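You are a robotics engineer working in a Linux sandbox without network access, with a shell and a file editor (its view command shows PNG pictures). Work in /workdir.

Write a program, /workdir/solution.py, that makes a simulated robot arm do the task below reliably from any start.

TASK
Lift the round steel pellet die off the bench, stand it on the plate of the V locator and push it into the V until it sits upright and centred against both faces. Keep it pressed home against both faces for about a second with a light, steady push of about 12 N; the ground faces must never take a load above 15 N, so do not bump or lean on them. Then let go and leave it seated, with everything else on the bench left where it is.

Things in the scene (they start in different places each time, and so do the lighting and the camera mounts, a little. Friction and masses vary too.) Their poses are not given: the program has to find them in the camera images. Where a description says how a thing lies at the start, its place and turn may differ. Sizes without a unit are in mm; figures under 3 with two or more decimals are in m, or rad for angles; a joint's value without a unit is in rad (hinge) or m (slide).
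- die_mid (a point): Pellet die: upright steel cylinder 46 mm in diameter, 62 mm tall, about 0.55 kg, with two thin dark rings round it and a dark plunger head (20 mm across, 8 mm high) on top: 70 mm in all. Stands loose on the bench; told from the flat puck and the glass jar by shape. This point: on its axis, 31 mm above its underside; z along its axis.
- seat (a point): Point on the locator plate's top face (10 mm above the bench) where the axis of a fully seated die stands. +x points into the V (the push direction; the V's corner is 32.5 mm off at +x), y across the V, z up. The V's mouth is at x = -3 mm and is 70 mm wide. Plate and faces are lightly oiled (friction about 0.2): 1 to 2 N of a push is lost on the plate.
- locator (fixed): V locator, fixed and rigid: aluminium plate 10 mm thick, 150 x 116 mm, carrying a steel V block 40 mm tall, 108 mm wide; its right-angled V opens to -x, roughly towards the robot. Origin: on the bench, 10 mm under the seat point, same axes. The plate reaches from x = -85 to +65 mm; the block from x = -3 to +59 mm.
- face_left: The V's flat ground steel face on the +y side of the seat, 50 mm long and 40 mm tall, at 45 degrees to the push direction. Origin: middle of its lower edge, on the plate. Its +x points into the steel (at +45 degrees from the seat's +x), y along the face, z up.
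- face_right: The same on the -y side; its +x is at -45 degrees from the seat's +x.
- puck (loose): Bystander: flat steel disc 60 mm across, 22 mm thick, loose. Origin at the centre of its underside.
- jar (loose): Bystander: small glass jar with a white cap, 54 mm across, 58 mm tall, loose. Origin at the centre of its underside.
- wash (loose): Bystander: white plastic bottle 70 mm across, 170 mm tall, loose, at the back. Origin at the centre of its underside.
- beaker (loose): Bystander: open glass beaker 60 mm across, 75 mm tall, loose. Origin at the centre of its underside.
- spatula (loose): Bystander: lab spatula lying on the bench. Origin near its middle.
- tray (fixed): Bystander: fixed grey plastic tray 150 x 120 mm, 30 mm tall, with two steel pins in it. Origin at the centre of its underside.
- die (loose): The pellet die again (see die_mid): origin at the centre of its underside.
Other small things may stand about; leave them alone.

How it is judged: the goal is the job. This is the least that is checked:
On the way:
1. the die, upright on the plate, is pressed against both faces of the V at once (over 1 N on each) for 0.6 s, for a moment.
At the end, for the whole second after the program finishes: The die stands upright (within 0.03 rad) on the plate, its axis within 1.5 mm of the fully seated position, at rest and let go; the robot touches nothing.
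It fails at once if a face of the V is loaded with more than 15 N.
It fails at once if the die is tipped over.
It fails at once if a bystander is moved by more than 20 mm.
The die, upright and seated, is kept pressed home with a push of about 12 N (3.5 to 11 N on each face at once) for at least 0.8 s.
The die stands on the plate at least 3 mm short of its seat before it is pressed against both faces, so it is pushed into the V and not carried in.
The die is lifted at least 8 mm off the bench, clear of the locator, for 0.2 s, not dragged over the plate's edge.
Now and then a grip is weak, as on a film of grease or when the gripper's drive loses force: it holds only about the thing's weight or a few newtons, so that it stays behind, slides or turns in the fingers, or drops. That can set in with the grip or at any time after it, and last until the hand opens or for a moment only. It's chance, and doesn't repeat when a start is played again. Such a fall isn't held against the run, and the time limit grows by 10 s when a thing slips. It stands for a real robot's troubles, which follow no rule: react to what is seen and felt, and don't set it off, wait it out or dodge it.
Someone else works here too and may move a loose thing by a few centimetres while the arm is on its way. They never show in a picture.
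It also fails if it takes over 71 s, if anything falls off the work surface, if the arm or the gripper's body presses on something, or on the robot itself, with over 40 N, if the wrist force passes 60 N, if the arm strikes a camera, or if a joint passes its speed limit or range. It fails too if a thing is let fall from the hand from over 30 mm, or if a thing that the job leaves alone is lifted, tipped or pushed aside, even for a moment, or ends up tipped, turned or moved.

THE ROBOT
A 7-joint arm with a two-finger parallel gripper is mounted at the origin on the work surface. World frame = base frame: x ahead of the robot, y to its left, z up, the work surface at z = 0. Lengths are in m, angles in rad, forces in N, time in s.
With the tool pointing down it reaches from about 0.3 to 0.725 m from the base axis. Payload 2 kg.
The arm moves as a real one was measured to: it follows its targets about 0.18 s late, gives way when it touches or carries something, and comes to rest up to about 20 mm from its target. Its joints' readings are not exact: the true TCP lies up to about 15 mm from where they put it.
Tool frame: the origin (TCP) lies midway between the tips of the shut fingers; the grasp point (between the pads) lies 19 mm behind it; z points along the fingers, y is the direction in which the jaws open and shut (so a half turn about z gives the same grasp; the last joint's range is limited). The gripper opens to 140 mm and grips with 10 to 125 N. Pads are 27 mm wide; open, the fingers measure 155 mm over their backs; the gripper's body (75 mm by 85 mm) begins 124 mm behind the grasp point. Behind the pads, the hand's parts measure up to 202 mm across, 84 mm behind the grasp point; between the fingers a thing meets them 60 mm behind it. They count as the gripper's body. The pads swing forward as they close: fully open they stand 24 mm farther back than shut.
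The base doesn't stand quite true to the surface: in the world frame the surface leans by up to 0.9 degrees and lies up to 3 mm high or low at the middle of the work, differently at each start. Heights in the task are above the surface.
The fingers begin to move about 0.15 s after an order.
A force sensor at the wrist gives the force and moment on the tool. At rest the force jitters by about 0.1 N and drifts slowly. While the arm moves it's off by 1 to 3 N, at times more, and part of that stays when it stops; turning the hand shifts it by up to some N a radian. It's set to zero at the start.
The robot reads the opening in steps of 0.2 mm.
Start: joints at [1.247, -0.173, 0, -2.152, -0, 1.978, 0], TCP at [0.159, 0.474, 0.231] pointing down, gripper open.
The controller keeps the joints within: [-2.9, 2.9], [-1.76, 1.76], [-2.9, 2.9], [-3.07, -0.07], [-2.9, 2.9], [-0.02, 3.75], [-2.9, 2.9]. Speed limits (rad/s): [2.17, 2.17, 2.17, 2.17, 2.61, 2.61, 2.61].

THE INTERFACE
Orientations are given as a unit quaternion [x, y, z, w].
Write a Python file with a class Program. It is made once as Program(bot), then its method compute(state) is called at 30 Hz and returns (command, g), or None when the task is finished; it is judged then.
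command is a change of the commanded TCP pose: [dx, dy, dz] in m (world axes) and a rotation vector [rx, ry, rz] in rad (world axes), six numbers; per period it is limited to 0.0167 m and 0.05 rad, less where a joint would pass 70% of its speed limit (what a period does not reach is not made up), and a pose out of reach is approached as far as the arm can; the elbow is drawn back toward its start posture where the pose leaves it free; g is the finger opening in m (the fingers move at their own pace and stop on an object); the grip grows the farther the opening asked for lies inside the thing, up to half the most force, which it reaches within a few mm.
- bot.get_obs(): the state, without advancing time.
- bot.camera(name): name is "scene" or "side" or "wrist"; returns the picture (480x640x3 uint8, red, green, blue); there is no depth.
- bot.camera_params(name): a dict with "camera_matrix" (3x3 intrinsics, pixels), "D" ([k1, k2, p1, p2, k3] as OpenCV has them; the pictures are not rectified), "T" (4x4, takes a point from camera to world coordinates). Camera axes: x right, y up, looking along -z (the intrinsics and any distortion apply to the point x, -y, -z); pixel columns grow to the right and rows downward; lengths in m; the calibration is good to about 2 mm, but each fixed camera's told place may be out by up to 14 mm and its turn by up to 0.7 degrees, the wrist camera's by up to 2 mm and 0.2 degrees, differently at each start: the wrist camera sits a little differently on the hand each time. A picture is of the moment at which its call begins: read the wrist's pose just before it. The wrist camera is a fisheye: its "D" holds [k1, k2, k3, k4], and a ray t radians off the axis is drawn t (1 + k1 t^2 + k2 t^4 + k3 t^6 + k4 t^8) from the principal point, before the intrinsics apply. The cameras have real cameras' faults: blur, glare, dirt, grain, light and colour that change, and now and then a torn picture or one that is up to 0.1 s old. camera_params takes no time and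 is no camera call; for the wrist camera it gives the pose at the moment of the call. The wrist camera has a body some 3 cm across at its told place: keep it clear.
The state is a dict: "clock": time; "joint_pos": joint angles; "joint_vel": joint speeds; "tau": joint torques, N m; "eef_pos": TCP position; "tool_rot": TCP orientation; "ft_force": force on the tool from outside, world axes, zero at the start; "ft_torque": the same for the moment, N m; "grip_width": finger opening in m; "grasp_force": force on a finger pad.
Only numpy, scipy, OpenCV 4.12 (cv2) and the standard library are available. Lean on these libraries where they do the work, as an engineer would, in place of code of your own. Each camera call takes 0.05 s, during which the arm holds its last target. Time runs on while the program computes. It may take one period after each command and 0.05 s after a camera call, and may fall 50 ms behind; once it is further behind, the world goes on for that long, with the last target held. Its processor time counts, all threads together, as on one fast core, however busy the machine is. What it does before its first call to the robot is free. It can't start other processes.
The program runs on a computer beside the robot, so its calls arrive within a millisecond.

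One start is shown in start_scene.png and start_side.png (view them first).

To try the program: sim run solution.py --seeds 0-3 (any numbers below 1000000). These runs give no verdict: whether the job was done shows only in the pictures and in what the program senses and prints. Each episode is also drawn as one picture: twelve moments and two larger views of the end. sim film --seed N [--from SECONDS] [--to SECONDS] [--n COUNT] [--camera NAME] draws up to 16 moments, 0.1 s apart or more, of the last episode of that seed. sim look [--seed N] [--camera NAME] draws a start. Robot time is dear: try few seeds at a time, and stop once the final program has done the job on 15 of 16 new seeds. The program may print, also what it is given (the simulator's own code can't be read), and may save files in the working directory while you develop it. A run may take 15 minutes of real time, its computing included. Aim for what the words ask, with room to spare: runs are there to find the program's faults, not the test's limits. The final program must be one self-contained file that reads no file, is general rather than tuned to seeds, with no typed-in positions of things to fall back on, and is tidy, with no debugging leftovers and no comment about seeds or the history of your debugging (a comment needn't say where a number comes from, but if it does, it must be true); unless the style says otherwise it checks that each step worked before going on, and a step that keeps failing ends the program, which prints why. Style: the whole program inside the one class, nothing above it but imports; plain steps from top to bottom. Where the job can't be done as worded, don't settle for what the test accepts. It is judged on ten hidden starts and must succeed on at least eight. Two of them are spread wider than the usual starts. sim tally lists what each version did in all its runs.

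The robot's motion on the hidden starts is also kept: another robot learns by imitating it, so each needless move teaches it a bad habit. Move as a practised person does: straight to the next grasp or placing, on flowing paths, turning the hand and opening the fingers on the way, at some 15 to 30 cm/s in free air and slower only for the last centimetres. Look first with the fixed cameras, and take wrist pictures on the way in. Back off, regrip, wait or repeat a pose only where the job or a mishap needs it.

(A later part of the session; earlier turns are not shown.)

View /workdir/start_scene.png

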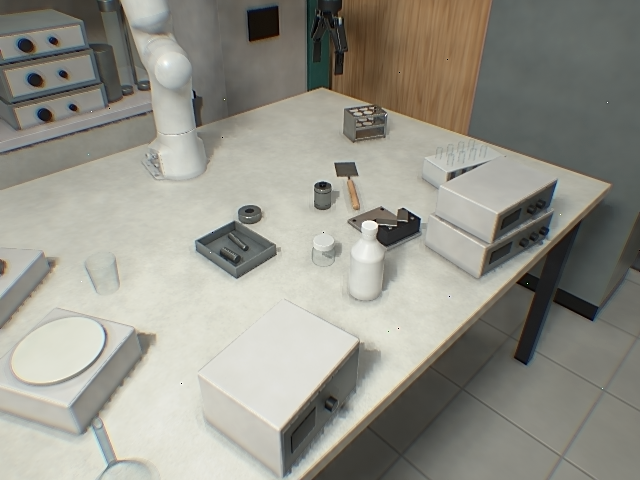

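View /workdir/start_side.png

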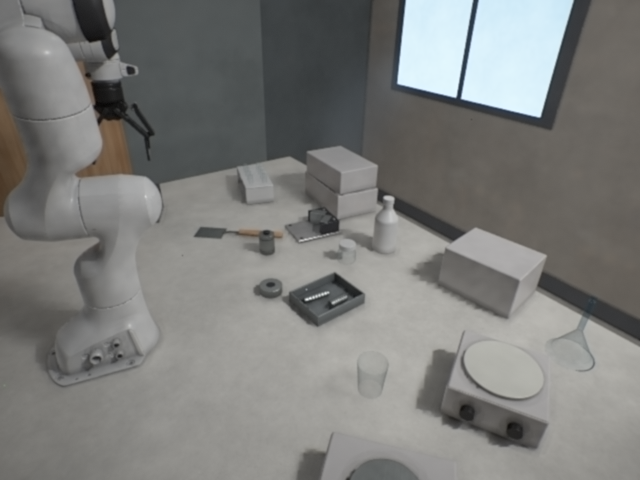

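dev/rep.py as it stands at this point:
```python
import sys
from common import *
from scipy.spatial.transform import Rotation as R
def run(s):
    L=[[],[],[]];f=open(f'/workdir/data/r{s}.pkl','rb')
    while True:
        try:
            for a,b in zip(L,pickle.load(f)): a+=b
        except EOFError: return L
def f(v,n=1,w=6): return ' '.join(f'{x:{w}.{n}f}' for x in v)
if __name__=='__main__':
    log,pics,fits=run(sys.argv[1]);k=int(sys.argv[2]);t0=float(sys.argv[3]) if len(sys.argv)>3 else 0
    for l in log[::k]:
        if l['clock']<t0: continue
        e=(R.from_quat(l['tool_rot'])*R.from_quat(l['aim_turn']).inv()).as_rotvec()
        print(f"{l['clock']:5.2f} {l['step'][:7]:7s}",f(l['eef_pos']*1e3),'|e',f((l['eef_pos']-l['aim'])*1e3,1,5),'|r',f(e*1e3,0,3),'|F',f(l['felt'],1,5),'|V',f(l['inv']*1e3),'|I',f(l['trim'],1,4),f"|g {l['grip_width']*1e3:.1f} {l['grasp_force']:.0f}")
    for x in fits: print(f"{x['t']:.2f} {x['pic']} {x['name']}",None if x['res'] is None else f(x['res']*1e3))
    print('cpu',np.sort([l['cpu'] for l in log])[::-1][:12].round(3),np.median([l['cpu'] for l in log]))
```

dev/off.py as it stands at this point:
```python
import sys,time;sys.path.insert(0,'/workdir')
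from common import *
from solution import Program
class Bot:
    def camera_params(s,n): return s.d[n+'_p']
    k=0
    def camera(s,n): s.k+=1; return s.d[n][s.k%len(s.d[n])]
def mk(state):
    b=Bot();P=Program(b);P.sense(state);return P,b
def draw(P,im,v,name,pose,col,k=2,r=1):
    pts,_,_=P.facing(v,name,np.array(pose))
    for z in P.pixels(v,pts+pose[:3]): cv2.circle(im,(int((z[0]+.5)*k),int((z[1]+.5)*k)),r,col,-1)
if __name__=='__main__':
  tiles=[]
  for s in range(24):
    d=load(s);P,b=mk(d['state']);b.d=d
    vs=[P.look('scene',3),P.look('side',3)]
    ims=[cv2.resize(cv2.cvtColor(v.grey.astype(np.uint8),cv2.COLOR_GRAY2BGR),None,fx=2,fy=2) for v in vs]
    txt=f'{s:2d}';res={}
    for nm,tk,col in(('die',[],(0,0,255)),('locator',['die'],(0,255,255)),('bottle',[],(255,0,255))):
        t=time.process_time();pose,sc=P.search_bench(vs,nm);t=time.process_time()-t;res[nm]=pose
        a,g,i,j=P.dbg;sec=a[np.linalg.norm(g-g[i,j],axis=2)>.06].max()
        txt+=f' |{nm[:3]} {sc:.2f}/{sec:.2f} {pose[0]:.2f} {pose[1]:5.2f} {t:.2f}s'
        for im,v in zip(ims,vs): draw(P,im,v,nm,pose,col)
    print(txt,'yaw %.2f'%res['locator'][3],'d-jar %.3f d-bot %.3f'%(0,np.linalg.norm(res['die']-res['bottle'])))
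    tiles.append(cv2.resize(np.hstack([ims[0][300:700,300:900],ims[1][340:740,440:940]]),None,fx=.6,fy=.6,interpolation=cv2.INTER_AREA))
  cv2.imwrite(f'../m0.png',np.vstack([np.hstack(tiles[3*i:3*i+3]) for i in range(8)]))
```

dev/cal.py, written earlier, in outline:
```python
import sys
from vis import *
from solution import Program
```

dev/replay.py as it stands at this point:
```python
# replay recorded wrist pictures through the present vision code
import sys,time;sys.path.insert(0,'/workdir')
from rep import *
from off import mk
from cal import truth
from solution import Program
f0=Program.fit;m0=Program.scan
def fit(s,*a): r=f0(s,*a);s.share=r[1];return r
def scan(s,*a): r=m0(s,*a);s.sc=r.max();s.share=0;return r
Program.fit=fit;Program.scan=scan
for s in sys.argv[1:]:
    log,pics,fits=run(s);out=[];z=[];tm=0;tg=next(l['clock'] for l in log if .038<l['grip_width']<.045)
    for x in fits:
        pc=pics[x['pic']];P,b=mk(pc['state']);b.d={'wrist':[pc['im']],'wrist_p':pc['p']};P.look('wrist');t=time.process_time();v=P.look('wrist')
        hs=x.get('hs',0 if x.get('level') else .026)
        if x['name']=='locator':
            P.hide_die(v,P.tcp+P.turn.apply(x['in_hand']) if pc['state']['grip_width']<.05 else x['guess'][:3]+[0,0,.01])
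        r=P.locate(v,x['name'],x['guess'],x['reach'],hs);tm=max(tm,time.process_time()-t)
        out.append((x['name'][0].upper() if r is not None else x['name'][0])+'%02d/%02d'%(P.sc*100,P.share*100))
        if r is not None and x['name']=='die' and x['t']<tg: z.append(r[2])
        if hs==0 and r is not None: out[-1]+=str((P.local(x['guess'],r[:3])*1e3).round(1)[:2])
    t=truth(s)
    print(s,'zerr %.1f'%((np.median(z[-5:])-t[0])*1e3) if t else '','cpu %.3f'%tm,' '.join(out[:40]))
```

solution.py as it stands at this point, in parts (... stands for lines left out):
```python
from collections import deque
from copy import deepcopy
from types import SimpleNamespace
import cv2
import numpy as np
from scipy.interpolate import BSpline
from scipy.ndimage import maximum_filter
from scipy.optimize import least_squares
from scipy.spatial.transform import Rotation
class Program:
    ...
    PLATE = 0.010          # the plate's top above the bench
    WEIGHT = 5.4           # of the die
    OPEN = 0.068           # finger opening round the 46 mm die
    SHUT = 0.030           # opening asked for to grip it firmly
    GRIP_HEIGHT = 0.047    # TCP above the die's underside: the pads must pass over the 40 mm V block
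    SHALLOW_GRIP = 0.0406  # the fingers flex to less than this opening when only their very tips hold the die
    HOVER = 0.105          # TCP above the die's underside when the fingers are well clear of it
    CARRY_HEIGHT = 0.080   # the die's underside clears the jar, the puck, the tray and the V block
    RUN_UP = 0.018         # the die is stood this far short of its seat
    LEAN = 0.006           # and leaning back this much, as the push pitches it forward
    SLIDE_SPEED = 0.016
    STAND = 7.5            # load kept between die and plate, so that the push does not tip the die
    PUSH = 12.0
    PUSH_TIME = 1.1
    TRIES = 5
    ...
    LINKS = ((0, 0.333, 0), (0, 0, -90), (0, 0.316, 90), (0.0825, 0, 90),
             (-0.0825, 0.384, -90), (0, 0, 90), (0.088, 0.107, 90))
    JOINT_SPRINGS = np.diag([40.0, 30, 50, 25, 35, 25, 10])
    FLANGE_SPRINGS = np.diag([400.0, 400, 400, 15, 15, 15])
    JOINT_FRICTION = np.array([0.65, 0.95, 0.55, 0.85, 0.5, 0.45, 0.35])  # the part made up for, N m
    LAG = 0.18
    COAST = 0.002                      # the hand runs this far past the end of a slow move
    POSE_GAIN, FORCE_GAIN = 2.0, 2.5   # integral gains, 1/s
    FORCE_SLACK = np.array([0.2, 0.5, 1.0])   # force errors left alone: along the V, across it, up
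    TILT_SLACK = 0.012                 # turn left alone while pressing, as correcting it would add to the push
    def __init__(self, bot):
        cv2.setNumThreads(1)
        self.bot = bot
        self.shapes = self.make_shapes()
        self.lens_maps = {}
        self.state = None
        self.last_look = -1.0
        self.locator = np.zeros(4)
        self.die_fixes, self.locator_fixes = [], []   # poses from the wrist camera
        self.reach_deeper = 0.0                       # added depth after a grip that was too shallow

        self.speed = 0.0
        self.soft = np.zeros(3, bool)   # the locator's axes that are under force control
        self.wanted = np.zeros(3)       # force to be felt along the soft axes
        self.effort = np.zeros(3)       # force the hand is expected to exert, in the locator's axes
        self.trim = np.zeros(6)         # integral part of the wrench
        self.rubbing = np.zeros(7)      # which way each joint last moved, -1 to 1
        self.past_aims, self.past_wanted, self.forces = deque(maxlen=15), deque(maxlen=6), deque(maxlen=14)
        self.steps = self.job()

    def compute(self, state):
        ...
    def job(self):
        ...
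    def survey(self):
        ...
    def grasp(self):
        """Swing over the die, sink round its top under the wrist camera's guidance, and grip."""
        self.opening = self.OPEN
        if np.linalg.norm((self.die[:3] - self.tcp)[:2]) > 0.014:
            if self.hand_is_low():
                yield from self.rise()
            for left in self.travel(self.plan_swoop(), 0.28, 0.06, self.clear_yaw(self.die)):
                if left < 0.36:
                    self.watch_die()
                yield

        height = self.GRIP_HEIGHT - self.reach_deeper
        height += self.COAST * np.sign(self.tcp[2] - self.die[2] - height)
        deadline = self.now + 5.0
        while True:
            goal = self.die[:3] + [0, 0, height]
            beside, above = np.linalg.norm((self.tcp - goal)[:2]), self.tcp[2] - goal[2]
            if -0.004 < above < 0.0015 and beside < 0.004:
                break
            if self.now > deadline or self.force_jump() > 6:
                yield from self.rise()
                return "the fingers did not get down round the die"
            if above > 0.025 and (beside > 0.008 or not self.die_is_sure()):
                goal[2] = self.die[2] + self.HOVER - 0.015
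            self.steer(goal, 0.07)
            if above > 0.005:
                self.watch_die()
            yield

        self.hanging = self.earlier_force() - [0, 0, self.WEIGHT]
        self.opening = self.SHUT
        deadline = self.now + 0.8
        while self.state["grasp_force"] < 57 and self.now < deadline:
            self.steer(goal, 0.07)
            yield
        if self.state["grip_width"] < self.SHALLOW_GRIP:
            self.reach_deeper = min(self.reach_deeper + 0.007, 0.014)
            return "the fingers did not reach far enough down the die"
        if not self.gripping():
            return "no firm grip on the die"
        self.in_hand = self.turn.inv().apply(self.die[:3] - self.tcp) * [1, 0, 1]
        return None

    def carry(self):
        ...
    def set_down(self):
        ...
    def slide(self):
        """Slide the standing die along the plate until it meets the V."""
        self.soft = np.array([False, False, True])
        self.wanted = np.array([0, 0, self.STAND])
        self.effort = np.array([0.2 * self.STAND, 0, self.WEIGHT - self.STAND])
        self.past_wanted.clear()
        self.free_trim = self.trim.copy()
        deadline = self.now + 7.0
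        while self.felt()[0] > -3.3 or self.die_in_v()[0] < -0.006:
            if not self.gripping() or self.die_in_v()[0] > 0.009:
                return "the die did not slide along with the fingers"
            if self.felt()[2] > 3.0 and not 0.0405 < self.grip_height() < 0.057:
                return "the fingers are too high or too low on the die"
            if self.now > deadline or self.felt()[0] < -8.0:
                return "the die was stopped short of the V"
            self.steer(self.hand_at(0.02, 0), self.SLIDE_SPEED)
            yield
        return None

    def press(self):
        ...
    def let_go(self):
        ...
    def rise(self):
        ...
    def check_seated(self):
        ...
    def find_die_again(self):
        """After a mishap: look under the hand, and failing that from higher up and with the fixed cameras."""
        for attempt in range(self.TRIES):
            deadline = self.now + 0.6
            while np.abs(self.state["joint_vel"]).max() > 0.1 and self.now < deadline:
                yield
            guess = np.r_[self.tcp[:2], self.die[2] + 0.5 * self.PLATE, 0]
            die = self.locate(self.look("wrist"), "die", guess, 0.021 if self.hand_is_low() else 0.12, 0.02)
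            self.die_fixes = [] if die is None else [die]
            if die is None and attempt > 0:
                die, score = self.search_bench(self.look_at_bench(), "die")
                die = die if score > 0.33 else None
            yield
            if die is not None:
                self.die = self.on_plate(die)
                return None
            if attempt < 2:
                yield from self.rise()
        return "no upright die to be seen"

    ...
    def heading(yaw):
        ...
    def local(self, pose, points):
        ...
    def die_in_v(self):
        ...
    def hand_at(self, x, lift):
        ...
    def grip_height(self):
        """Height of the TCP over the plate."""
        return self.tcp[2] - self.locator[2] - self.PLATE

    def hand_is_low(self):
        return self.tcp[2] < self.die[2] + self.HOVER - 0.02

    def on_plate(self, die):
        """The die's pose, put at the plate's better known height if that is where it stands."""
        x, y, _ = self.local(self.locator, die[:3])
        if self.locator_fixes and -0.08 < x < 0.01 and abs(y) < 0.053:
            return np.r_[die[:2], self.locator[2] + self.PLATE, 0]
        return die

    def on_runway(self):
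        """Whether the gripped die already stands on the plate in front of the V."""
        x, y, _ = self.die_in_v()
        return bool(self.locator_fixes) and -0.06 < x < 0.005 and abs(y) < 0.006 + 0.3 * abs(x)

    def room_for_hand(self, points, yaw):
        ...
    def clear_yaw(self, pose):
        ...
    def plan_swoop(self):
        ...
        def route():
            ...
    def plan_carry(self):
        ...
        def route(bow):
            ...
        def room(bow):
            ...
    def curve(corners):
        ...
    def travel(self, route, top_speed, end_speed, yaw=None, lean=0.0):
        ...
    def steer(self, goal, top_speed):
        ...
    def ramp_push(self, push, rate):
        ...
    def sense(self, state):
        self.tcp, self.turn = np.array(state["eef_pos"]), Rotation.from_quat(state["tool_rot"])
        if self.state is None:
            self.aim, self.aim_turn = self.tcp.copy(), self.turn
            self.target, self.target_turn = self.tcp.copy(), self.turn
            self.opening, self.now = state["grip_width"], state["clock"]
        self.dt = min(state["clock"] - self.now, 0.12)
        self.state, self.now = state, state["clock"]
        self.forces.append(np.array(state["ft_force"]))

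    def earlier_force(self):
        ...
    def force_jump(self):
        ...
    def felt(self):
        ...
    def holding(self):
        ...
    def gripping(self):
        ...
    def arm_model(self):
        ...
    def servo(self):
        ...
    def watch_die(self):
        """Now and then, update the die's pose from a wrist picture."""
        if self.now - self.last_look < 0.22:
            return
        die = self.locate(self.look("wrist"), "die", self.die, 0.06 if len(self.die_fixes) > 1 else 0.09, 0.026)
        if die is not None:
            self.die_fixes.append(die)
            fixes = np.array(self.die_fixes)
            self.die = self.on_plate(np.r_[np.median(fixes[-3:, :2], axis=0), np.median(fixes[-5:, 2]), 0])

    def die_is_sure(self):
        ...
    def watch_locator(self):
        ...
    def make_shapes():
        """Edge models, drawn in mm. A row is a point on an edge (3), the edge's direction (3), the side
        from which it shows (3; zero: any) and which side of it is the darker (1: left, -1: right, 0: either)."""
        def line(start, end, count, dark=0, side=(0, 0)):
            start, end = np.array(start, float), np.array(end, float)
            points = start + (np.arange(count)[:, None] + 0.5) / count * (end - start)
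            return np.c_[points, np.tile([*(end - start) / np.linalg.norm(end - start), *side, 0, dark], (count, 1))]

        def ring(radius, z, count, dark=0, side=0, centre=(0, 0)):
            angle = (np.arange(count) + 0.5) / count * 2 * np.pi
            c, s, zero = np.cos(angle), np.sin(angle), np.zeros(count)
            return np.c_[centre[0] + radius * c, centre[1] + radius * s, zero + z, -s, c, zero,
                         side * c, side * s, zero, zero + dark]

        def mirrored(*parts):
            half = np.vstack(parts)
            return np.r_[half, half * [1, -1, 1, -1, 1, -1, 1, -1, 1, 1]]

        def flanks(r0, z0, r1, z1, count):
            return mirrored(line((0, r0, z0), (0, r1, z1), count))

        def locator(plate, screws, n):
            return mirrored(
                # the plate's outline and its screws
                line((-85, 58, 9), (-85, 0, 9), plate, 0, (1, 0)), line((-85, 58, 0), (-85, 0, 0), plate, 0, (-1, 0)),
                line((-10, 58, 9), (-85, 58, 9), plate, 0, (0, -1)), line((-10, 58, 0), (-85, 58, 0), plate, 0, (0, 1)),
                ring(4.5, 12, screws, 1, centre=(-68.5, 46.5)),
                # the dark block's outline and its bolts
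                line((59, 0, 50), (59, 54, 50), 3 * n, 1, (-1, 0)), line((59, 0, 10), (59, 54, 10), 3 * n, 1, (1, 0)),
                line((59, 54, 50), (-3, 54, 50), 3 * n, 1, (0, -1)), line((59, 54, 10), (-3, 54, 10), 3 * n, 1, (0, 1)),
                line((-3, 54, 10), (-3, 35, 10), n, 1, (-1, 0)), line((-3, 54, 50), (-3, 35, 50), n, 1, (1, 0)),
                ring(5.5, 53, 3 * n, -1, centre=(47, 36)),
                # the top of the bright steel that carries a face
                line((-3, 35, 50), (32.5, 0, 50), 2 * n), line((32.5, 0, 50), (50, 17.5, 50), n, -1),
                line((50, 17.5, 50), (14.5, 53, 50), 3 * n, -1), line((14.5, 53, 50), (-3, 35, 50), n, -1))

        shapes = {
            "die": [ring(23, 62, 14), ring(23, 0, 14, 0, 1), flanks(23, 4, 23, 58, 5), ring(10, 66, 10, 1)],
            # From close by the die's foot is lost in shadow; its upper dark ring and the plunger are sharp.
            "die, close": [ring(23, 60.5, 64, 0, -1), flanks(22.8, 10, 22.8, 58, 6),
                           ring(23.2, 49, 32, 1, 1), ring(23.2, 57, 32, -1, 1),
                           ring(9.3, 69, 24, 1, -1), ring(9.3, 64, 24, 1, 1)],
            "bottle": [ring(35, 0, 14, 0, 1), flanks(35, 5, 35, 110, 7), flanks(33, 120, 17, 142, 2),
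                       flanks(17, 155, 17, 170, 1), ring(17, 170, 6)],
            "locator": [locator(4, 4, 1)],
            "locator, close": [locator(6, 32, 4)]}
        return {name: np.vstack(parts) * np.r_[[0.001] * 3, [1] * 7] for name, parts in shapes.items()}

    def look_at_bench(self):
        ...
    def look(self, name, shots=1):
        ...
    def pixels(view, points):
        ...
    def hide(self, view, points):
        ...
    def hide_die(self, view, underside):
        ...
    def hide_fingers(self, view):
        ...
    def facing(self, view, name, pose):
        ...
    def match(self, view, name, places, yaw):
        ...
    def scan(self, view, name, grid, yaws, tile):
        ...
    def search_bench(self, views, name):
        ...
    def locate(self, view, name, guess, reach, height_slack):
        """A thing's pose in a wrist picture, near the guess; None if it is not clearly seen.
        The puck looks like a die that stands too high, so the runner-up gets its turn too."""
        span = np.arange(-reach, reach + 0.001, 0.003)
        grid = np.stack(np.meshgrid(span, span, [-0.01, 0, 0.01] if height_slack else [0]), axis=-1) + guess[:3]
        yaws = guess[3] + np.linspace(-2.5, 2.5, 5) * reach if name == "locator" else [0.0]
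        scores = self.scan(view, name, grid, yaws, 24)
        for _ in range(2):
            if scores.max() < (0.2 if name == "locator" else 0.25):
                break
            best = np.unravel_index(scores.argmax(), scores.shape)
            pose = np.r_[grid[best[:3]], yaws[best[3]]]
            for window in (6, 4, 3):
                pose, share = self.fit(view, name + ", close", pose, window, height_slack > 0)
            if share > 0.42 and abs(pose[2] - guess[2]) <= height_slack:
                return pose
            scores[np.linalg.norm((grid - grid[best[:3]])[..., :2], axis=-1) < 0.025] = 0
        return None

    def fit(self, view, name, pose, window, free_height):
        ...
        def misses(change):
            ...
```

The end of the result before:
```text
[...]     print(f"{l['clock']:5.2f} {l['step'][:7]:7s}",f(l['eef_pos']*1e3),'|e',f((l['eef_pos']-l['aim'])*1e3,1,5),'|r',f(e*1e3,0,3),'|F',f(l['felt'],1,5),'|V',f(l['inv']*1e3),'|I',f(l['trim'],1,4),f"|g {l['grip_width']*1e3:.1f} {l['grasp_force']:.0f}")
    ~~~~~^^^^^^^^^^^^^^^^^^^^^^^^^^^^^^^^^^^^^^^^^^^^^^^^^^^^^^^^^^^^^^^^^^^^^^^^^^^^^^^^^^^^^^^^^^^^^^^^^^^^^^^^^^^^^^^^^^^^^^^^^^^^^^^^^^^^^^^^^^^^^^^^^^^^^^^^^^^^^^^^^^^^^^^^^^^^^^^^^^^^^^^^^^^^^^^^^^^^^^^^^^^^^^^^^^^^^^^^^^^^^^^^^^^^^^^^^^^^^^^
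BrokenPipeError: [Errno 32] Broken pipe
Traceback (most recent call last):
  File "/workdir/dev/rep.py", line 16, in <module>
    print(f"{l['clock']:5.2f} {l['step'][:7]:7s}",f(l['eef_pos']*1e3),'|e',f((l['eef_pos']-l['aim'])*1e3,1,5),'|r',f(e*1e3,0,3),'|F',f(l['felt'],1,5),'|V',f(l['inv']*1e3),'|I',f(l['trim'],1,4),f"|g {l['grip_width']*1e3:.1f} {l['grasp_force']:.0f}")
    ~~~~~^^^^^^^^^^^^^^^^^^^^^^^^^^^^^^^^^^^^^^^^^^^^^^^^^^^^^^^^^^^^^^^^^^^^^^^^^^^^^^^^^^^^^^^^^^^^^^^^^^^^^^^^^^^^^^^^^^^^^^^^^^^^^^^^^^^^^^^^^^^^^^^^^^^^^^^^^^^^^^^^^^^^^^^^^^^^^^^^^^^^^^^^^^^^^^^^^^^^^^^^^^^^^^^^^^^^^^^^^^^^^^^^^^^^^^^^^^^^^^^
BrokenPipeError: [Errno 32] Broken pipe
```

```bash
cd /workdir/dev; cat > decoy.py <<'P'
import sys;sys.path.insert(0,'/workdir')
from rep import *
from off import mk
from cal import truth
from solution import Program
from multiprocessing import Pool
def one(s):
    log,pics,fits=run(s);t=truth(s);zt=t[0] if t else .007
    i=next(i for i,l in enumerate(log) if .038<l['grip_width']<.045);tg=log[i]['clock'];xy=log[i]['die'][:2]
    rows=[]
    for k,pc in enumerate(pics):
        if pc['name']!='wrist' or (pc['state']['clock']>tg and s!=15): continue
        P,b=mk(pc['state']);b.d={'wrist':[pc['im']],'wrist_p':pc['p']};v=P.look('wrist')
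        span=np.arange(-.18,.181,.003)
        grid=np.stack(np.meshgrid(span,span,[-.01,0,.01]),axis=-1)+np.r_[xy,zt]
        sc=P.scan(v,'die',grid,[0.],24)
        for _ in range(5):
            if sc.max()<.22: break
            best=np.unravel_index(sc.argmax(),sc.shape);pose=np.r_[grid[best[:3]],0];m=sc.max()
            for w in (6,4,3): pose,share=P.fit(v,'die, close',pose,w,True)
            parts=[]
            for a,bb in ((0,64),(64,76),(76,140),(140,188)):
                P.shapes['p']=P.shapes['die, close'][a:bb];parts.append(P.match(v,'p',pose[None,:3],0)[0])
            P.shapes['p']=P.shapes['die'][14:28];parts.append(P.match(v,'p',pose[None,:3],0)[0])
            u=P.pixels(v,pose[:3]+[0,0,.062])
            g=cv2.remap(pc['im'],*P.lens_maps['wrist'],1);crop=cv2.getRectSubPix(g,(110,110),(float(u[0]),float(u[1])))
            rows.append(dict(s=s,k=k,t=pc['state']['clock'],h=pc['state']['eef_pos'][2]-zt,sc=m,share=share,dz=pose[2]-zt,d=np.linalg.norm(pose[:2]-xy),parts=parts,crop=crop,xy=pose[:2]))
            sc[np.linalg.norm((grid-grid[best[:3]])[...,:2],axis=-1)<.025]=0
    return rows
if __name__=='__main__':
    rows=sum(Pool(4).map(one,[0,1,2,3,4,6,7,8,9,10,11,14,15,16]),[])
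    pickle.dump(rows,open('/workdir/data/decoy.pkl','wb'))
P
time python3 decoy.py; python3 - <<'P'
from rep import *
rows=pickle.load(open('/workdir/data/decoy.pkl','rb'))
rows=[r for r in rows if r['share']>.42 and r['sc']>.25]
T=[r for r in rows if r['d']<.04];F=[r for r in rows if r['d']>=.04]
for nm,X in(('true',T),('false',F)):
    print(nm,len(X))
    A=np.array([[r['h']*1e3,r['sc']*100,r['share']*100,r['dz']*1e3,r['d']*1e3,*np.array(r['parts'])*100] for r in X])
    for q in (0,2,10,50,90,98,100): print(q,f(np.percentile(A,q,axis=0),0))
F2=[r for r in F if r['dz']<.03]
for r in F2: print(r['s'],r['k'],f([r['h']*1e3,r['sc']*100,r['share']*100,r['dz']*1e3,r['d']*1e3,*np.array(r['parts'])*100],0))
c=[r['crop'] for r in F2];c+=[c[0]*0]*(-len(c)%12)
cv2.imwrite('/workdir/pics/t.png',np.vstack([np.hstack(c[i:i+12]) for i in range(0,len(c),12)])[...,::-1])
P
```

View /workdir/pics/t.png

```text
multiprocessing.pool.RemoteTraceback: 
"""
Traceback (most recent call last):
  File "/workdir/dev/decoy.py", line 23, in one
    P.shapes['p']=P.shapes['die, close'][a:bb];parts.append(P.match(v,'p',pose[None,:3],0)[0])
                                                            ~~~~~~~^^^^^^^^^^^^^^^^^^^^^^^
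  File "/workdir/solution.py", line 647, in match
    dx, dy = cv2.split(cv2.remap(view.edges, u / w, v / w, cv2.INTER_LINEAR))
                       ~~~~~~~~~^^^^^^^^^^^^^^^^^^^^^^^^^^^^^^^^^^^^^^^^^^^^
cv2.error: OpenCV(4.12.0) /io/opencv/modules/imgproc/src/imgwarp.cpp:1703: error: (-215:Assertion failed) !_map1.empty() in function 'remap'

"""

The above exception was the direct cause of the following exception:

Traceback (most recent call last):
  File "/workdir/dev/decoy.py", line 31, in <module>
    rows=sum(Pool(4).map(one,[0,1,2,3,4,6,7,8,9,10,11,14,15,16]),[])
             ~~~~~~~~~~~^^^^^^^^^^^^^^^^^^^^^^^^^^^^^^^^^^^^^^^^
cv2.error: OpenCV(4.12.0) /io/opencv/modules/imgproc/src/imgwarp.cpp:1703: error: (-215:Assertion failed) !_map1.empty() in function 'remap'


real	0m13.523s
user	0m36.430s
sys	0m3.367s
Traceback (most recent call last):
  File "<stdin>", line 2, in <module>
FileNotFoundError: [Errno 2] No such file or directory: '/workdir/data/decoy.pkl'
```

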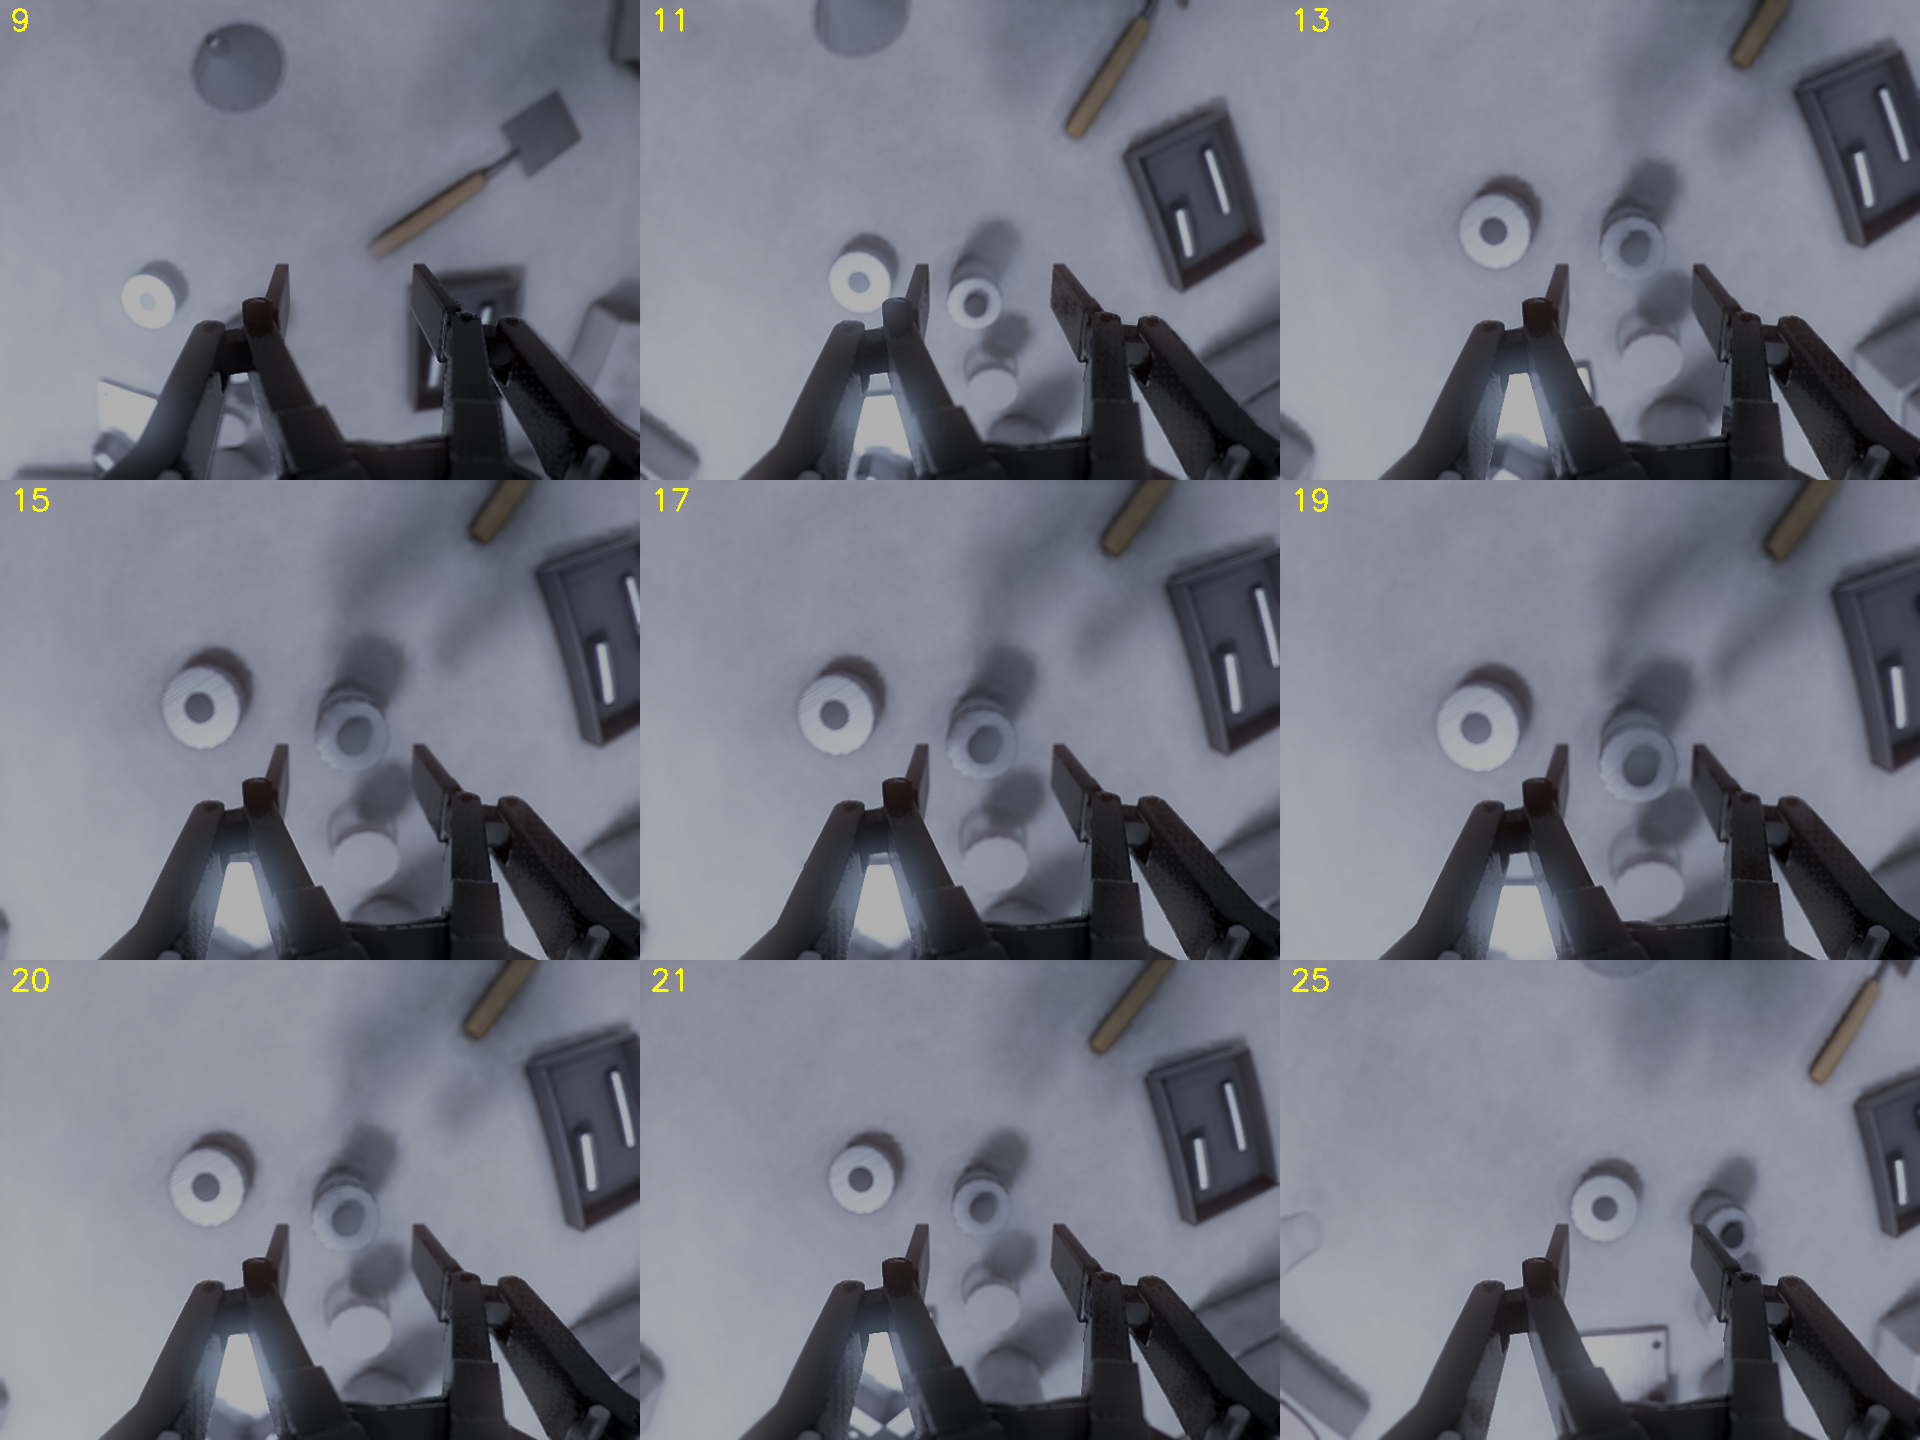

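```bash
cd /workdir/dev; python3 - <<'P'
s=open('decoy.py').read()
s=s.replace("parts.append(P.match(v,'p',pose[None,:3],0)[0])","parts.append(P.match(v,'p',pose[None,:3],0)[0] if len(P.facing(v,'p',pose)[0]) else 0)")
open('decoy.py','w').write(s)
P
time python3 decoy.py; cat > dec2.py <<'P'
from rep import *
rows=pickle.load(open('/workdir/data/decoy.pkl','rb'))
rows=[r for r in rows if r['share']>.42 and r['sc']>.25]
T=[r for r in rows if r['d']<.04];F=[r for r in rows if r['d']>=.04]
print('h sc share dz d | top flank rings plunger foot')
for nm,X in(('true',T),('false',F)):
    print(nm,len(X))
    A=np.array([[r['h']*1e3,r['sc']*100,r['share']*100,r['dz']*1e3,r['d']*1e3,*np.array(r['parts'])*100] for r in X])
    for q in (0,2,10,50,90,98,100): print('%3d'%q,f(np.percentile(A,q,axis=0),0))
F2=[r for r in F if r['dz']<.03]
for r in F2: print('%2d %2d'%(r['s'],r['k']),f([r['h']*1e3,r['sc']*100,r['share']*100,r['dz']*1e3,r['d']*1e3,*np.array(r['parts'])*100],0))
c=[r['crop'] for r in F2];c+=[c[0]*0]*(-len(c)%12)
cv2.imwrite('/workdir/pics/t.png',np.vstack([np.hstack(c[i:i+12]) for i in range(0,len(c),12)])[...,::-1])
P
python3 dec2.py
```

```text
h sc share dz d | top flank rings plunger foot
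true 160
  0     46     25     44    -15      0      6      1    -33     -6     25
  2     56     27     47    -12      0     13      3    -14      0     30
 10     72     32     51     -6      1     21     22     -8     30     38
 50    139     50     63      1      3     55     46     13     66     57
 90    207     60     72      8     19     76     63     31     78     73
 98    215     64     79     14     26     81     68     37     81     77
100    218     66     83     50     27     82     72     44     83     79
false 126
  0     46     26     42    -11     59     16      5    -21    -19     -3
  2     57     27     43     -6     62     26     15    -18    -11     -2
 10     73     29     45     -1     73     35     23    -13     -7      4
 50    139     39     51     24    108     59     51      0     36     29
 90    201     52     58     49    168     69     62     37     69     50
 98    212     55     62     62    190     75     67     45     76     60
100    216     56     65     69    193     78     74     50     84     70
 0 11     98     39     60     28     80     43     24     45     43      7
 0 13     73     36     57     26     77     36     17     43     39      6
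 0 14     72     41     54     26     76     32     23     44     37      6
 0 15     58     35     49     21     77     25     35     50     36      6
 1 11     95     41     52     28    146     63     58     35     57     14
 1 12     79     43     48     25    145     63     57     36     53     14
 1 13     76     44     50     24    144     63     56     38     51     12
 1 14     64     50     44     20    145     60     54     42     48     10
 2 15     94     39     44      8    112     21     17    -14     84     35
 3  6    215     30     53      9     73     70     19      6      0     25
 3  7    212     31     54      8     72     70     26      2      0     31
 3  8    207     37     56      7     72     67     43      1     -3     32
 3  9    197     40     54      9     72     60     59      5     -5     33
 3 10    185     45     51     13     73     54     74      3      1     34
 3 10    185     40     47     27    178     36     25     17     77     25
 3 11    170     36     49      7     71     75     50     -8    -12     49
 3 12    150     27     60      3     71     74      8     -3     -2     70
 7  9    188     32     55    -11    147     33     59     -7     -5     16
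 7 12    147     32     48     -5    145     52     49    -11     -8     14
 7 13    128     43     45     25    129     59     57      1     75     19
 7 13    128     34     51     -5    145     50     65     -9     -6     30
 7 14    110     37     46     22    129     49     45     -2     72     19
 7 14    110     32     54     -6    146     47     61     -5     -6     28
 7 15    100     33     52     -6    146     49     63     -5     -7     26
 7 16     85     29     48     -8    147     40     57     -5     -6     26
 7 17     67     35     47     16    130     49     26     14     45     -2
 9 14    106     45     53     28     81     66     46      1     76     22
 9 15     92     48     55     26     81     64     53      7     74     23
 9 16     82     44     56     23     80     56     57     14     68     17
 9 17     64     49     48     18     79     56     54     35     60     13
10  9    195     27     48     -1     99     62     36    -20     -8     38
10 11    173     32     44      0     89     47     57    -21     -6     37
10 12    154     35     45     26     83     31     17     42     60     -2
10 12    154     35     52      1     88     69     61    -15     -6     34
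10 13    131     34     54     -2     89     64     62    -14     -6     39
10 14    106     31     53      4     86     61     58    -14     -4     41
10 15     91     28     48      3     86     64     59    -18     -5     41
10 16     87     28     49      5     85     59     58    -15     -4     37
10 17     74     29     48      3     86     64     57    -18     -4     41
10 18     55     26     46      1     86     59     54    -16     -3     41
11 11    172     28     44      6    109     36     41     -3     -0     50
11 12    152     29     50      5    110     44     46     -1      0     52
11 13    126     29     49      8    108     46     48     -2     -0     52
11 14    102     26     44      8    108     44     45     -4     -0     47
14 10    178     29     51     -4    162     39     57     -8     -8     32
14 12    149     35     50     -1    161     62     51     -9     -8     45
14 13    128     40     44     29    189     43     41     20     45     18
14 13    128     35     50     -1    161     58     60    -12    -12     29
14 14    107     31     44      1    159     26     66     -7     -7     44
14 15     93     30     52     15    192     30     17     -5     31      1
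14 15     93     27     50      3    159     16     54     -8     -4     41
15 13    112     56     57     23     92     65     58     -6     41     57
15 14     86     56     52     17     92     64     57     -6     39     49
15 15     80     51     52     16     91     64     55     -5     35     46
15 16     83     53     51     17     90     65     49     -3     34     56
15 17     87     54     54     18     91     65     53     -3     35     51
15 18     79     53     53     17     92     66     50     -5     33     43
15 19     61     51     53     14     92     67     50     -4     22     57
15 20    100     55     55     22     93     63     54     -6     38     42
15 27    126     52     53     29    117     58     58     -1     46     43
15 28    116     50     53     25    118     60     61     -0     51     47
15 29     96     46     51     22    118     58     57      4     44     43
15 30     78     53     48     18    118     61     52      4     41     37
15 31     77     47     50     20    119     51     51      4     37     35
15 32     67     43     46     14    118     55     45      4     35     30
15 33     60     44     43     13    118     57     46      5     34     39
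15 35     47     40     44     11    118     52     44      5     31     30
15 36     46     44     45     14    118     59     58      3     39     29
16  7    204     28     52      1    110     61     30      5     -5     29
16 10    186     39     58      3    106     60     63     -3     -9     29
16 11    172     37     52      4    105     49     68     -4    -11     52
16 12    153     49     56     30     71     70     47      2     33      3
16 12    153     29     46      6    103     50     34    -15      4     47
16 13    130     29     44     -2    105     59     62    -16    -19     30
16 14    112     34     52      0    104     75     66     -9     -7     41
16 15     97     33     51     -1    105     75     65    -10     -8     31
16 16     84     36     54     -2    106     73     59     -9     -1     36
16 17     66     35     52     -3    107     71     57     -7      1     28

real	0m14.287s
user	0m40.201s
sys	0m3.325s
```

View /workdir/pics/t.png

```bash
cd /workdir/dev; python3 - <<'P'
from rep import *
rows=pickle.load(open('/workdir/data/decoy.pkl','rb'))
T=[r for r in rows if r['share']>.42 and r['sc']>.25 and r['d']<.04]
for r in T:
    if r['parts'][3]<.35 or abs(r['dz'])>.009: print('%2d %2d'%(r['s'],r['k']),f([r['h']*1e3,r['sc']*100,r['share']*100,r['dz']*1e3,r['d']*1e3,*np.array(r['parts'])*100],0))
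P
```

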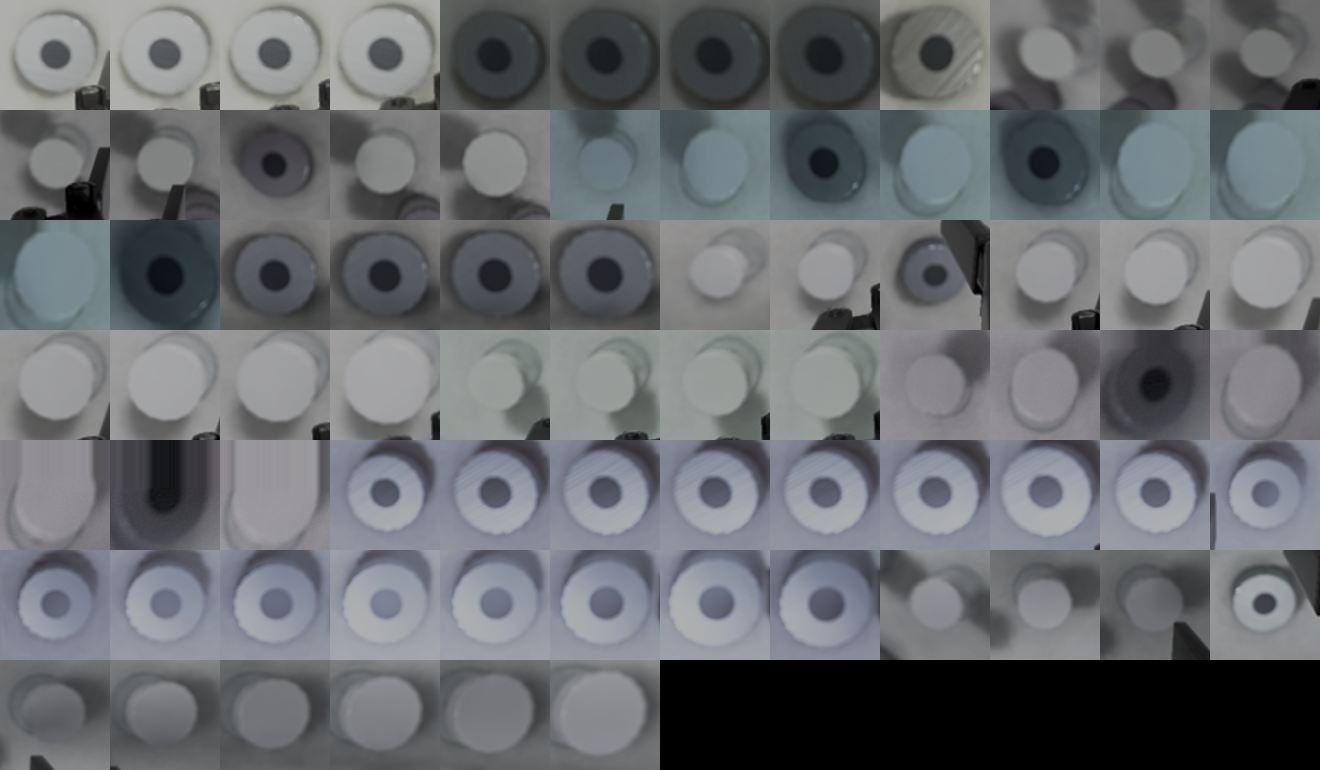

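```text
 1  7    179     30     63     11      5     13     38     27      0     62
 1  8    167     27     55     50     17      6     30      1      4     41
 1 10    118     54     68    -10      5     62     65      8     36     72
 1 14     64     49     56     -4      0     57     63     13     33     64
 2  6    216     25     47    -15     14     21     40     17     37     69
 2 11    172     30     83     -2      2     25     39      6     21     39
 6  6    202     28     68     -1      4     13     20     31     25     60
 6 11    175     29     74      5      1     24     55     -1      0     59
 7  6    201     41     57    -11     13     14     68     12     40     55
 7  6    201     34     57    -11     13     14     68     12     40     55
 8  8    206     54     60     10     17     55     24     35     77     66
 8  9    198     59     66     10     18     49     47     33     76     61
 8 10    185     43     76     15     19     25     28      7     60     57
10 11    173     40     78     -4      3     34     38     10     33     69
11  8    210     60     70      9      5     58     47     35     79     65
11 10    187     51     75     10      3     34     36     27     67     57
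11 11    172     42     64     -5      4     41     56      5      0     78
14  8    198     52     64     13      4     51     52     29     -6     50
14  9    189     33     58     22     10     25     27     29     11     56
14 10    178     32     57     -4      3     12     21     34     28     50
14 11    167     32     65      2      0     18     38     20      0     56
15  8    201     41     49     15      6     34     23     31     55     35
15 11    159     49     65    -13      9     60     25     -5     42     25
15 12    138     41     74    -14      7     47     35     -9     39     49
15 13    112     29     63    -10      4     22     36    -12     21     32
15 14     86     33     51     -6      3     21     29      0     20     30
15 15     80     35     53      4      1     30     22     -9     34     40
15 20    100     33     64     -9      6     27     28     -9     29     38
15 21    153     35     67    -10      9     21     41    -10     36     33
15 22    156     37     65    -15      9     15     41    -10     31     44
15 24    161     37     50      3      8     19     27     -3      7     33
15 30     78     25     83      1      7     22     25     31      7     50
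16  8    198     57     72      9     27     70     50     21     72     55
16  9    194     29     76      8      5     29     32     11     22     56
```

```bash
cd /workdir; cp solution.py dev/sol_v3.py; python3 - <<'P'
s=open('solution.py').read()
def rep(a,b):
    global s
    assert s.count(a)==1,a
    s=s.replace(a,b)
rep('''        self.reach_deeper = 0.0                       # added depth after a grip that was too shallow
''','''        self.reach_deeper = 0.0                       # added depth after a grip that was too shallow
        self.ceiling = 0.026                          # a die on the bench is never seen higher than this
''')
rep('''        self.in_hand = self.turn.inv().apply(self.die[:3] - self.tcp) * [1, 0, 1]
''','''        self.in_hand = self.turn.inv().apply(self.die[:3] - self.tcp) * [1, 0, 1]
        self.widths = [self.state["grip_width"]]
        self.ceiling = min(self.ceiling, self.die[2] + 0.014)
''')
rep('''        self.soft = np.array([False, False, True])
''','''        if np.ptp(self.widths) > 0.0007:
            return "the grip gave way for a time, so the die may have shifted in it"
        self.soft = np.array([False, False, True])
''')
rep('''        self.forces.append(np.array(state["ft_force"]))
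''','''        self.forces.append(np.array(state["ft_force"]))
        self.widths.append(state["grip_width"])
''')
rep('''        self.last_look = -1.0
''','''        self.last_look = -1.0
        self.widths = []                              # finger openings since the last grip
''')
rep('''    def on_plate(self, die):
        """The die's pose, put at the plate's better known height if that is where it stands."""
        x, y, _ = self.local(self.locator, die[:3])
        if self.locator_fixes and -0.08 < x < 0.01 and abs(y) < 0.053:
            return np.r_[die[:2], self.locator[2] + self.PLATE, 0]
        return die
''','''    def over_plate(self, pose):
        x, y, _ = self.local(self.locator, pose[:3])
        return bool(self.locator_fixes) and -0.085 < x < 0.01 and abs(y) < 0.058

    def levelled(self, die):
        """The die's pose, put at the plate's better known height if that is where it stands."""
        return np.r_[die[:2], self.locator[2] + self.PLATE, 0] if self.over_plate(die) else die
''')
s=s.replace('self.on_plate(','self.levelled(')
rep('''        die = self.locate(self.look("wrist"), "die", self.die, 0.06 if len(self.die_fixes) > 1 else 0.09, 0.026)
''','''        reach = 0.024 if self.hand_is_low() else 0.06 if len(self.die_fixes) > 1 else 0.09
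        die = self.locate(self.look("wrist"), "die", self.die, reach, 0.026)
''')
rep('''        """A thing's pose in a wrist picture, near the guess; None if it is not clearly seen.
        The puck looks like a die that stands too high, so the runner-up gets its turn too."""''','''        """A thing's pose in a wrist picture: the good match nearest to the guess, or None."""''')
rep('''        for _ in range(2):
            if scores.max() < (0.2 if name == "locator" else 0.25):
                break
            best = np.unravel_index(scores.argmax(), scores.shape)
            pose = np.r_[grid[best[:3]], yaws[best[3]]]
            for window in (6, 4, 3):
                pose, share = self.fit(view, name + ", close", pose, window, height_slack > 0)
            if share > 0.42 and abs(pose[2] - guess[2]) <= height_slack:
                return pose
            scores[np.linalg.norm((grid - grid[best[:3]])[..., :2], axis=-1) < 0.025] = 0
        return None
''','''        peaks = []
        while len(peaks) < (1 if name == "locator" else 3) and scores.max() > (0.2 if name == "locator" else 0.23):
            best = np.unravel_index(scores.argmax(), scores.shape)
            peaks.append(np.r_[grid[best[:3]], yaws[best[3]]])
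            scores[np.linalg.norm((grid - grid[best[:3]])[..., :2], axis=-1) < 0.035] = 0
        for pose in sorted(peaks, key=lambda peak: np.linalg.norm((peak - guess)[:2])):
            for window in (6, 4, 3):
                pose, share = self.fit(view, name + ", close", pose, window, height_slack > 0)
            if share > 0.42 and abs(pose[2] - guess[2]) <= height_slack:
                if name == "locator" or self.is_die(view, pose):
                    return pose
        return None

    def is_die(self, view, pose):
        """From above, the jar looks like a die without a plunger, and the puck like one that stands too high."""
        return self.over_plate(pose) or pose[2] < self.ceiling and self.match(view, "plunger", pose[None, :3], 0)[0] > 0.1
''')
rep('''        shapes = {
''','''        plunger = [ring(9.3, 69, 24, 1, -1), ring(9.3, 64, 24, 1, 1)]
        shapes = {
''')
rep('''ring(23.2, 57, 32, -1, 1),
                           ring(9.3, 69, 24, 1, -1), ring(9.3, 64, 24, 1, 1)],
''','''ring(23.2, 57, 32, -1, 1), *plunger],
            "plunger": plunger,
''')
rep('''        return self.over_plate(pose) or pose[2] < self.ceiling and self.match(view, "plunger", pose[None, :3], 0)[0] > 0.1
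''','''        has_plunger = self.match(view, "plunger", pose[None, :3], 0)[0] > 0.1
        return self.over_plate(pose) or (has_plunger and pose[2] < self.ceiling)
''')
open('solution.py','w').write(s)
P
cd dev; sed -i "s/        r=P.locate(v/        P.locator_fixes=[1] if hs==0 else [];P.locator=x['guess'] if hs==0 else P.locator\n        r=P.locate(v/" replay.py; python3 replay.py 0 1 2 3 4 6 7 8 9 10 11 14 15 16
cat > inject.txt <<'P'

Logged = Program
class Program(Logged):
    """dev only: emulate a weak drive by asking for a loose opening"""
    def compute(self, state):
        r = Logged.compute(self, state)
        if r is None: return r
        if not hasattr(self, 'inj'): self.inj = None; self.t0 = {}
        self.t0.setdefault(self._w, self.now)
        step, after, dur = CASE
        if self.inj is None and self._w == step and self.now > self.t0[step] + after:
            self.inj = self.now; print('inject', CASE, round(self.now, 2))
        if self.inj is not None and self.inj > 0:
            if r[1] > .06 or self.now > self.inj + dur: self.inj = -1
            else: return r[0], (0.0457 if state['grasp_force'] > 0.5 or self.now < self.inj + .2 else 0.03)
        return r
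P
```

```text
0 zerr -1.4 cpu 0.108 d11/00 d02/00 d17/00 D49/71 D53/71 D43/68 D37/55 D37/61 D36/57 D39/52 d24/33 L22/59 l17/00 L25/48 L31/58 L27/54 D43/59 L50/62 D36/63 D44/59 D44/62
1 zerr -3.8 cpu 0.099 D60/79 d30/61 d26/51 D48/56 D48/67 D43/55 D40/57 D38/54 D38/56 D40/46 d21/00 L49/57 L37/67 L34/62 L34/65 L35/73 D53/56 L50/69 D42/55 D42/56 D44/56
2 zerr -1.2 cpu 0.089 D38/48 D55/69 D56/73 D35/65 d17/00 D29/82 D54/79 D53/73 D54/72 D57/66 D52/60 D49/62 l15/00 L21/80 l17/00 L34/69 L30/74 L30/76 L50/80 D36/63[-0.5  0.2] L49/74 D33/64[-0.6  0.3] L49/77 D30/62[-0.6  0.3] L54/74 D33/67[-0.3  0. ] L54/77 D33/72[-0.3 -0.1]
3 zerr -1.7 cpu 0.124 D53/60 D57/66 d18/00 d10/00 D37/69 D52/66 D44/61 D45/63 D49/62 D54/58 D45/56 D44/55 L60/57 L70/66 L50/65 L36/70 L38/73 L40/65 L38/66 L38/64 D39/52 L59/64 D41/68[-1.5  1.1] L59/65 D41/66[-1.5  1. ] L59/66 D42/63[-1.5  0.9] L59/65 D45/67[-1.   0.4] L59/61 D50/67[-0.9  0.4]
4 zerr -1.8 cpu 0.099 D49/51 D32/65 d01/00 d07/00 d18/00 D52/71 D51/68 D50/74 D53/72 D56/64 D51/61 D48/58 L59/56 L61/58 L57/57 L46/64 L32/62 L36/58 L31/55 L32/62 L51/67 D44/53[-0.3  1.5] L48/69 D42/50[-0.3  1.3] L48/68 D45/54[-0.3  1.4] L48/65 D50/47[0. 1.] L47/64 D48/45[-0.   0.9]
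6 zerr 1.1 cpu 0.103 D29/66 D51/57 D47/62 d14/00 d12/00 d26/74 D50/74 D53/69 D48/65 D44/66 D47/72 D42/68 L38/59 L38/57 L25/57 L28/64 L28/56 L30/56 L28/48 L52/66 D39/65[0.1 1.3]
7 zerr -0.5 cpu 0.095 D43/57 D50/56 d18/00 d13/00 d18/00 D31/63 D35/59 D33/52 D31/50 D34/51 D30/59 D36/58 D38/54 D37/51 D37/54 D35/56 D31/61 D33/59 D40/54 D41/52 L63/48 L61/48 L62/50 L48/47 L34/54 L29/65 L27/58 L50/64 D46/50[-1.  -1.5]
8 zerr 1.4 cpu 0.102 D56/69 D52/68 D52/58 D56/66 D39/75 D43/65 D55/63 D54/51 D46/50 D44/51 D40/46 D45/47 L50/51 L57/52 L50/49 L34/56 L31/48 L34/51 L31/49 L30/56 L49/56 D54/51[-0.1  1.6]
9 zerr -0.6 cpu 0.092 D42/67 D57/67 D59/65 D62/64 D57/63 D51/57 D62/69 D51/66 D46/65 D52/66 D55/56 D53/50 L21/44 L23/62 L22/62 L33/64 L34/73 L38/77 L36/58 L39/55 L52/74 D56/52[-0.1 -0.1]
10 zerr -4.2 cpu 0.087 d30/42 D61/70 D62/72 d24/78 d13/00 D38/80 D51/59 D51/63 D47/61 D48/56 D46/56 D46/57 D39/54 l02/00 l03/00 l06/00 l18/00 L34/77 L37/66 L38/68 L33/63 L32/66 L49/67 D49/57[-0.2  0.8]
11 zerr -0.5 cpu 0.138 D48/73 D55/72 D58/68 D59/62 D44/72 d38/63 D52/62 D46/60 D48/58 D47/61 D48/60 D47/62 L65/56 L65/55 L66/59 L57/68 L37/66 L34/61 L33/65 L32/60 L51/70 D47/56[-0.1  1.3]
14 zerr 1.6 cpu 0.103 d36/52 D52/43 d54/28 d32/24 D27/53 d28/59 D44/56 D51/63 D45/67 D45/66 D45/67 D41/67 L62/50 l62/40 L59/43 L40/54 L35/64 L34/64 L33/62 L30/62 L52/70 D58/62[-1.9 -0.2]
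15  cpu 0.097 d43/37 d51/41 d41/40 d23/26 d27/61 D46/66 D45/74 D38/56 D36/50 D34/52 D33/59 D33/59 D35/60 D39/58 D51/57 d54/66 d60/60 d58/62 D55/57 d58/60 d48/55 d50/54 d44/53 d48/50 D44/48 d44/50 D42/46 D51/43 D50/46 D47/46 D51/43
16 zerr 0.0 cpu 0.154 D41/58 D53/71 D52/71 D28/78 d16/00 d17/00 D45/43 D47/50 D35/64 D40/65 D50/61 D48/60 l18/00 L23/66 L22/58 L34/61 L35/88 L37/61 L35/69 L33/66 L57/62 D59/49[-0.8  0.6]
```

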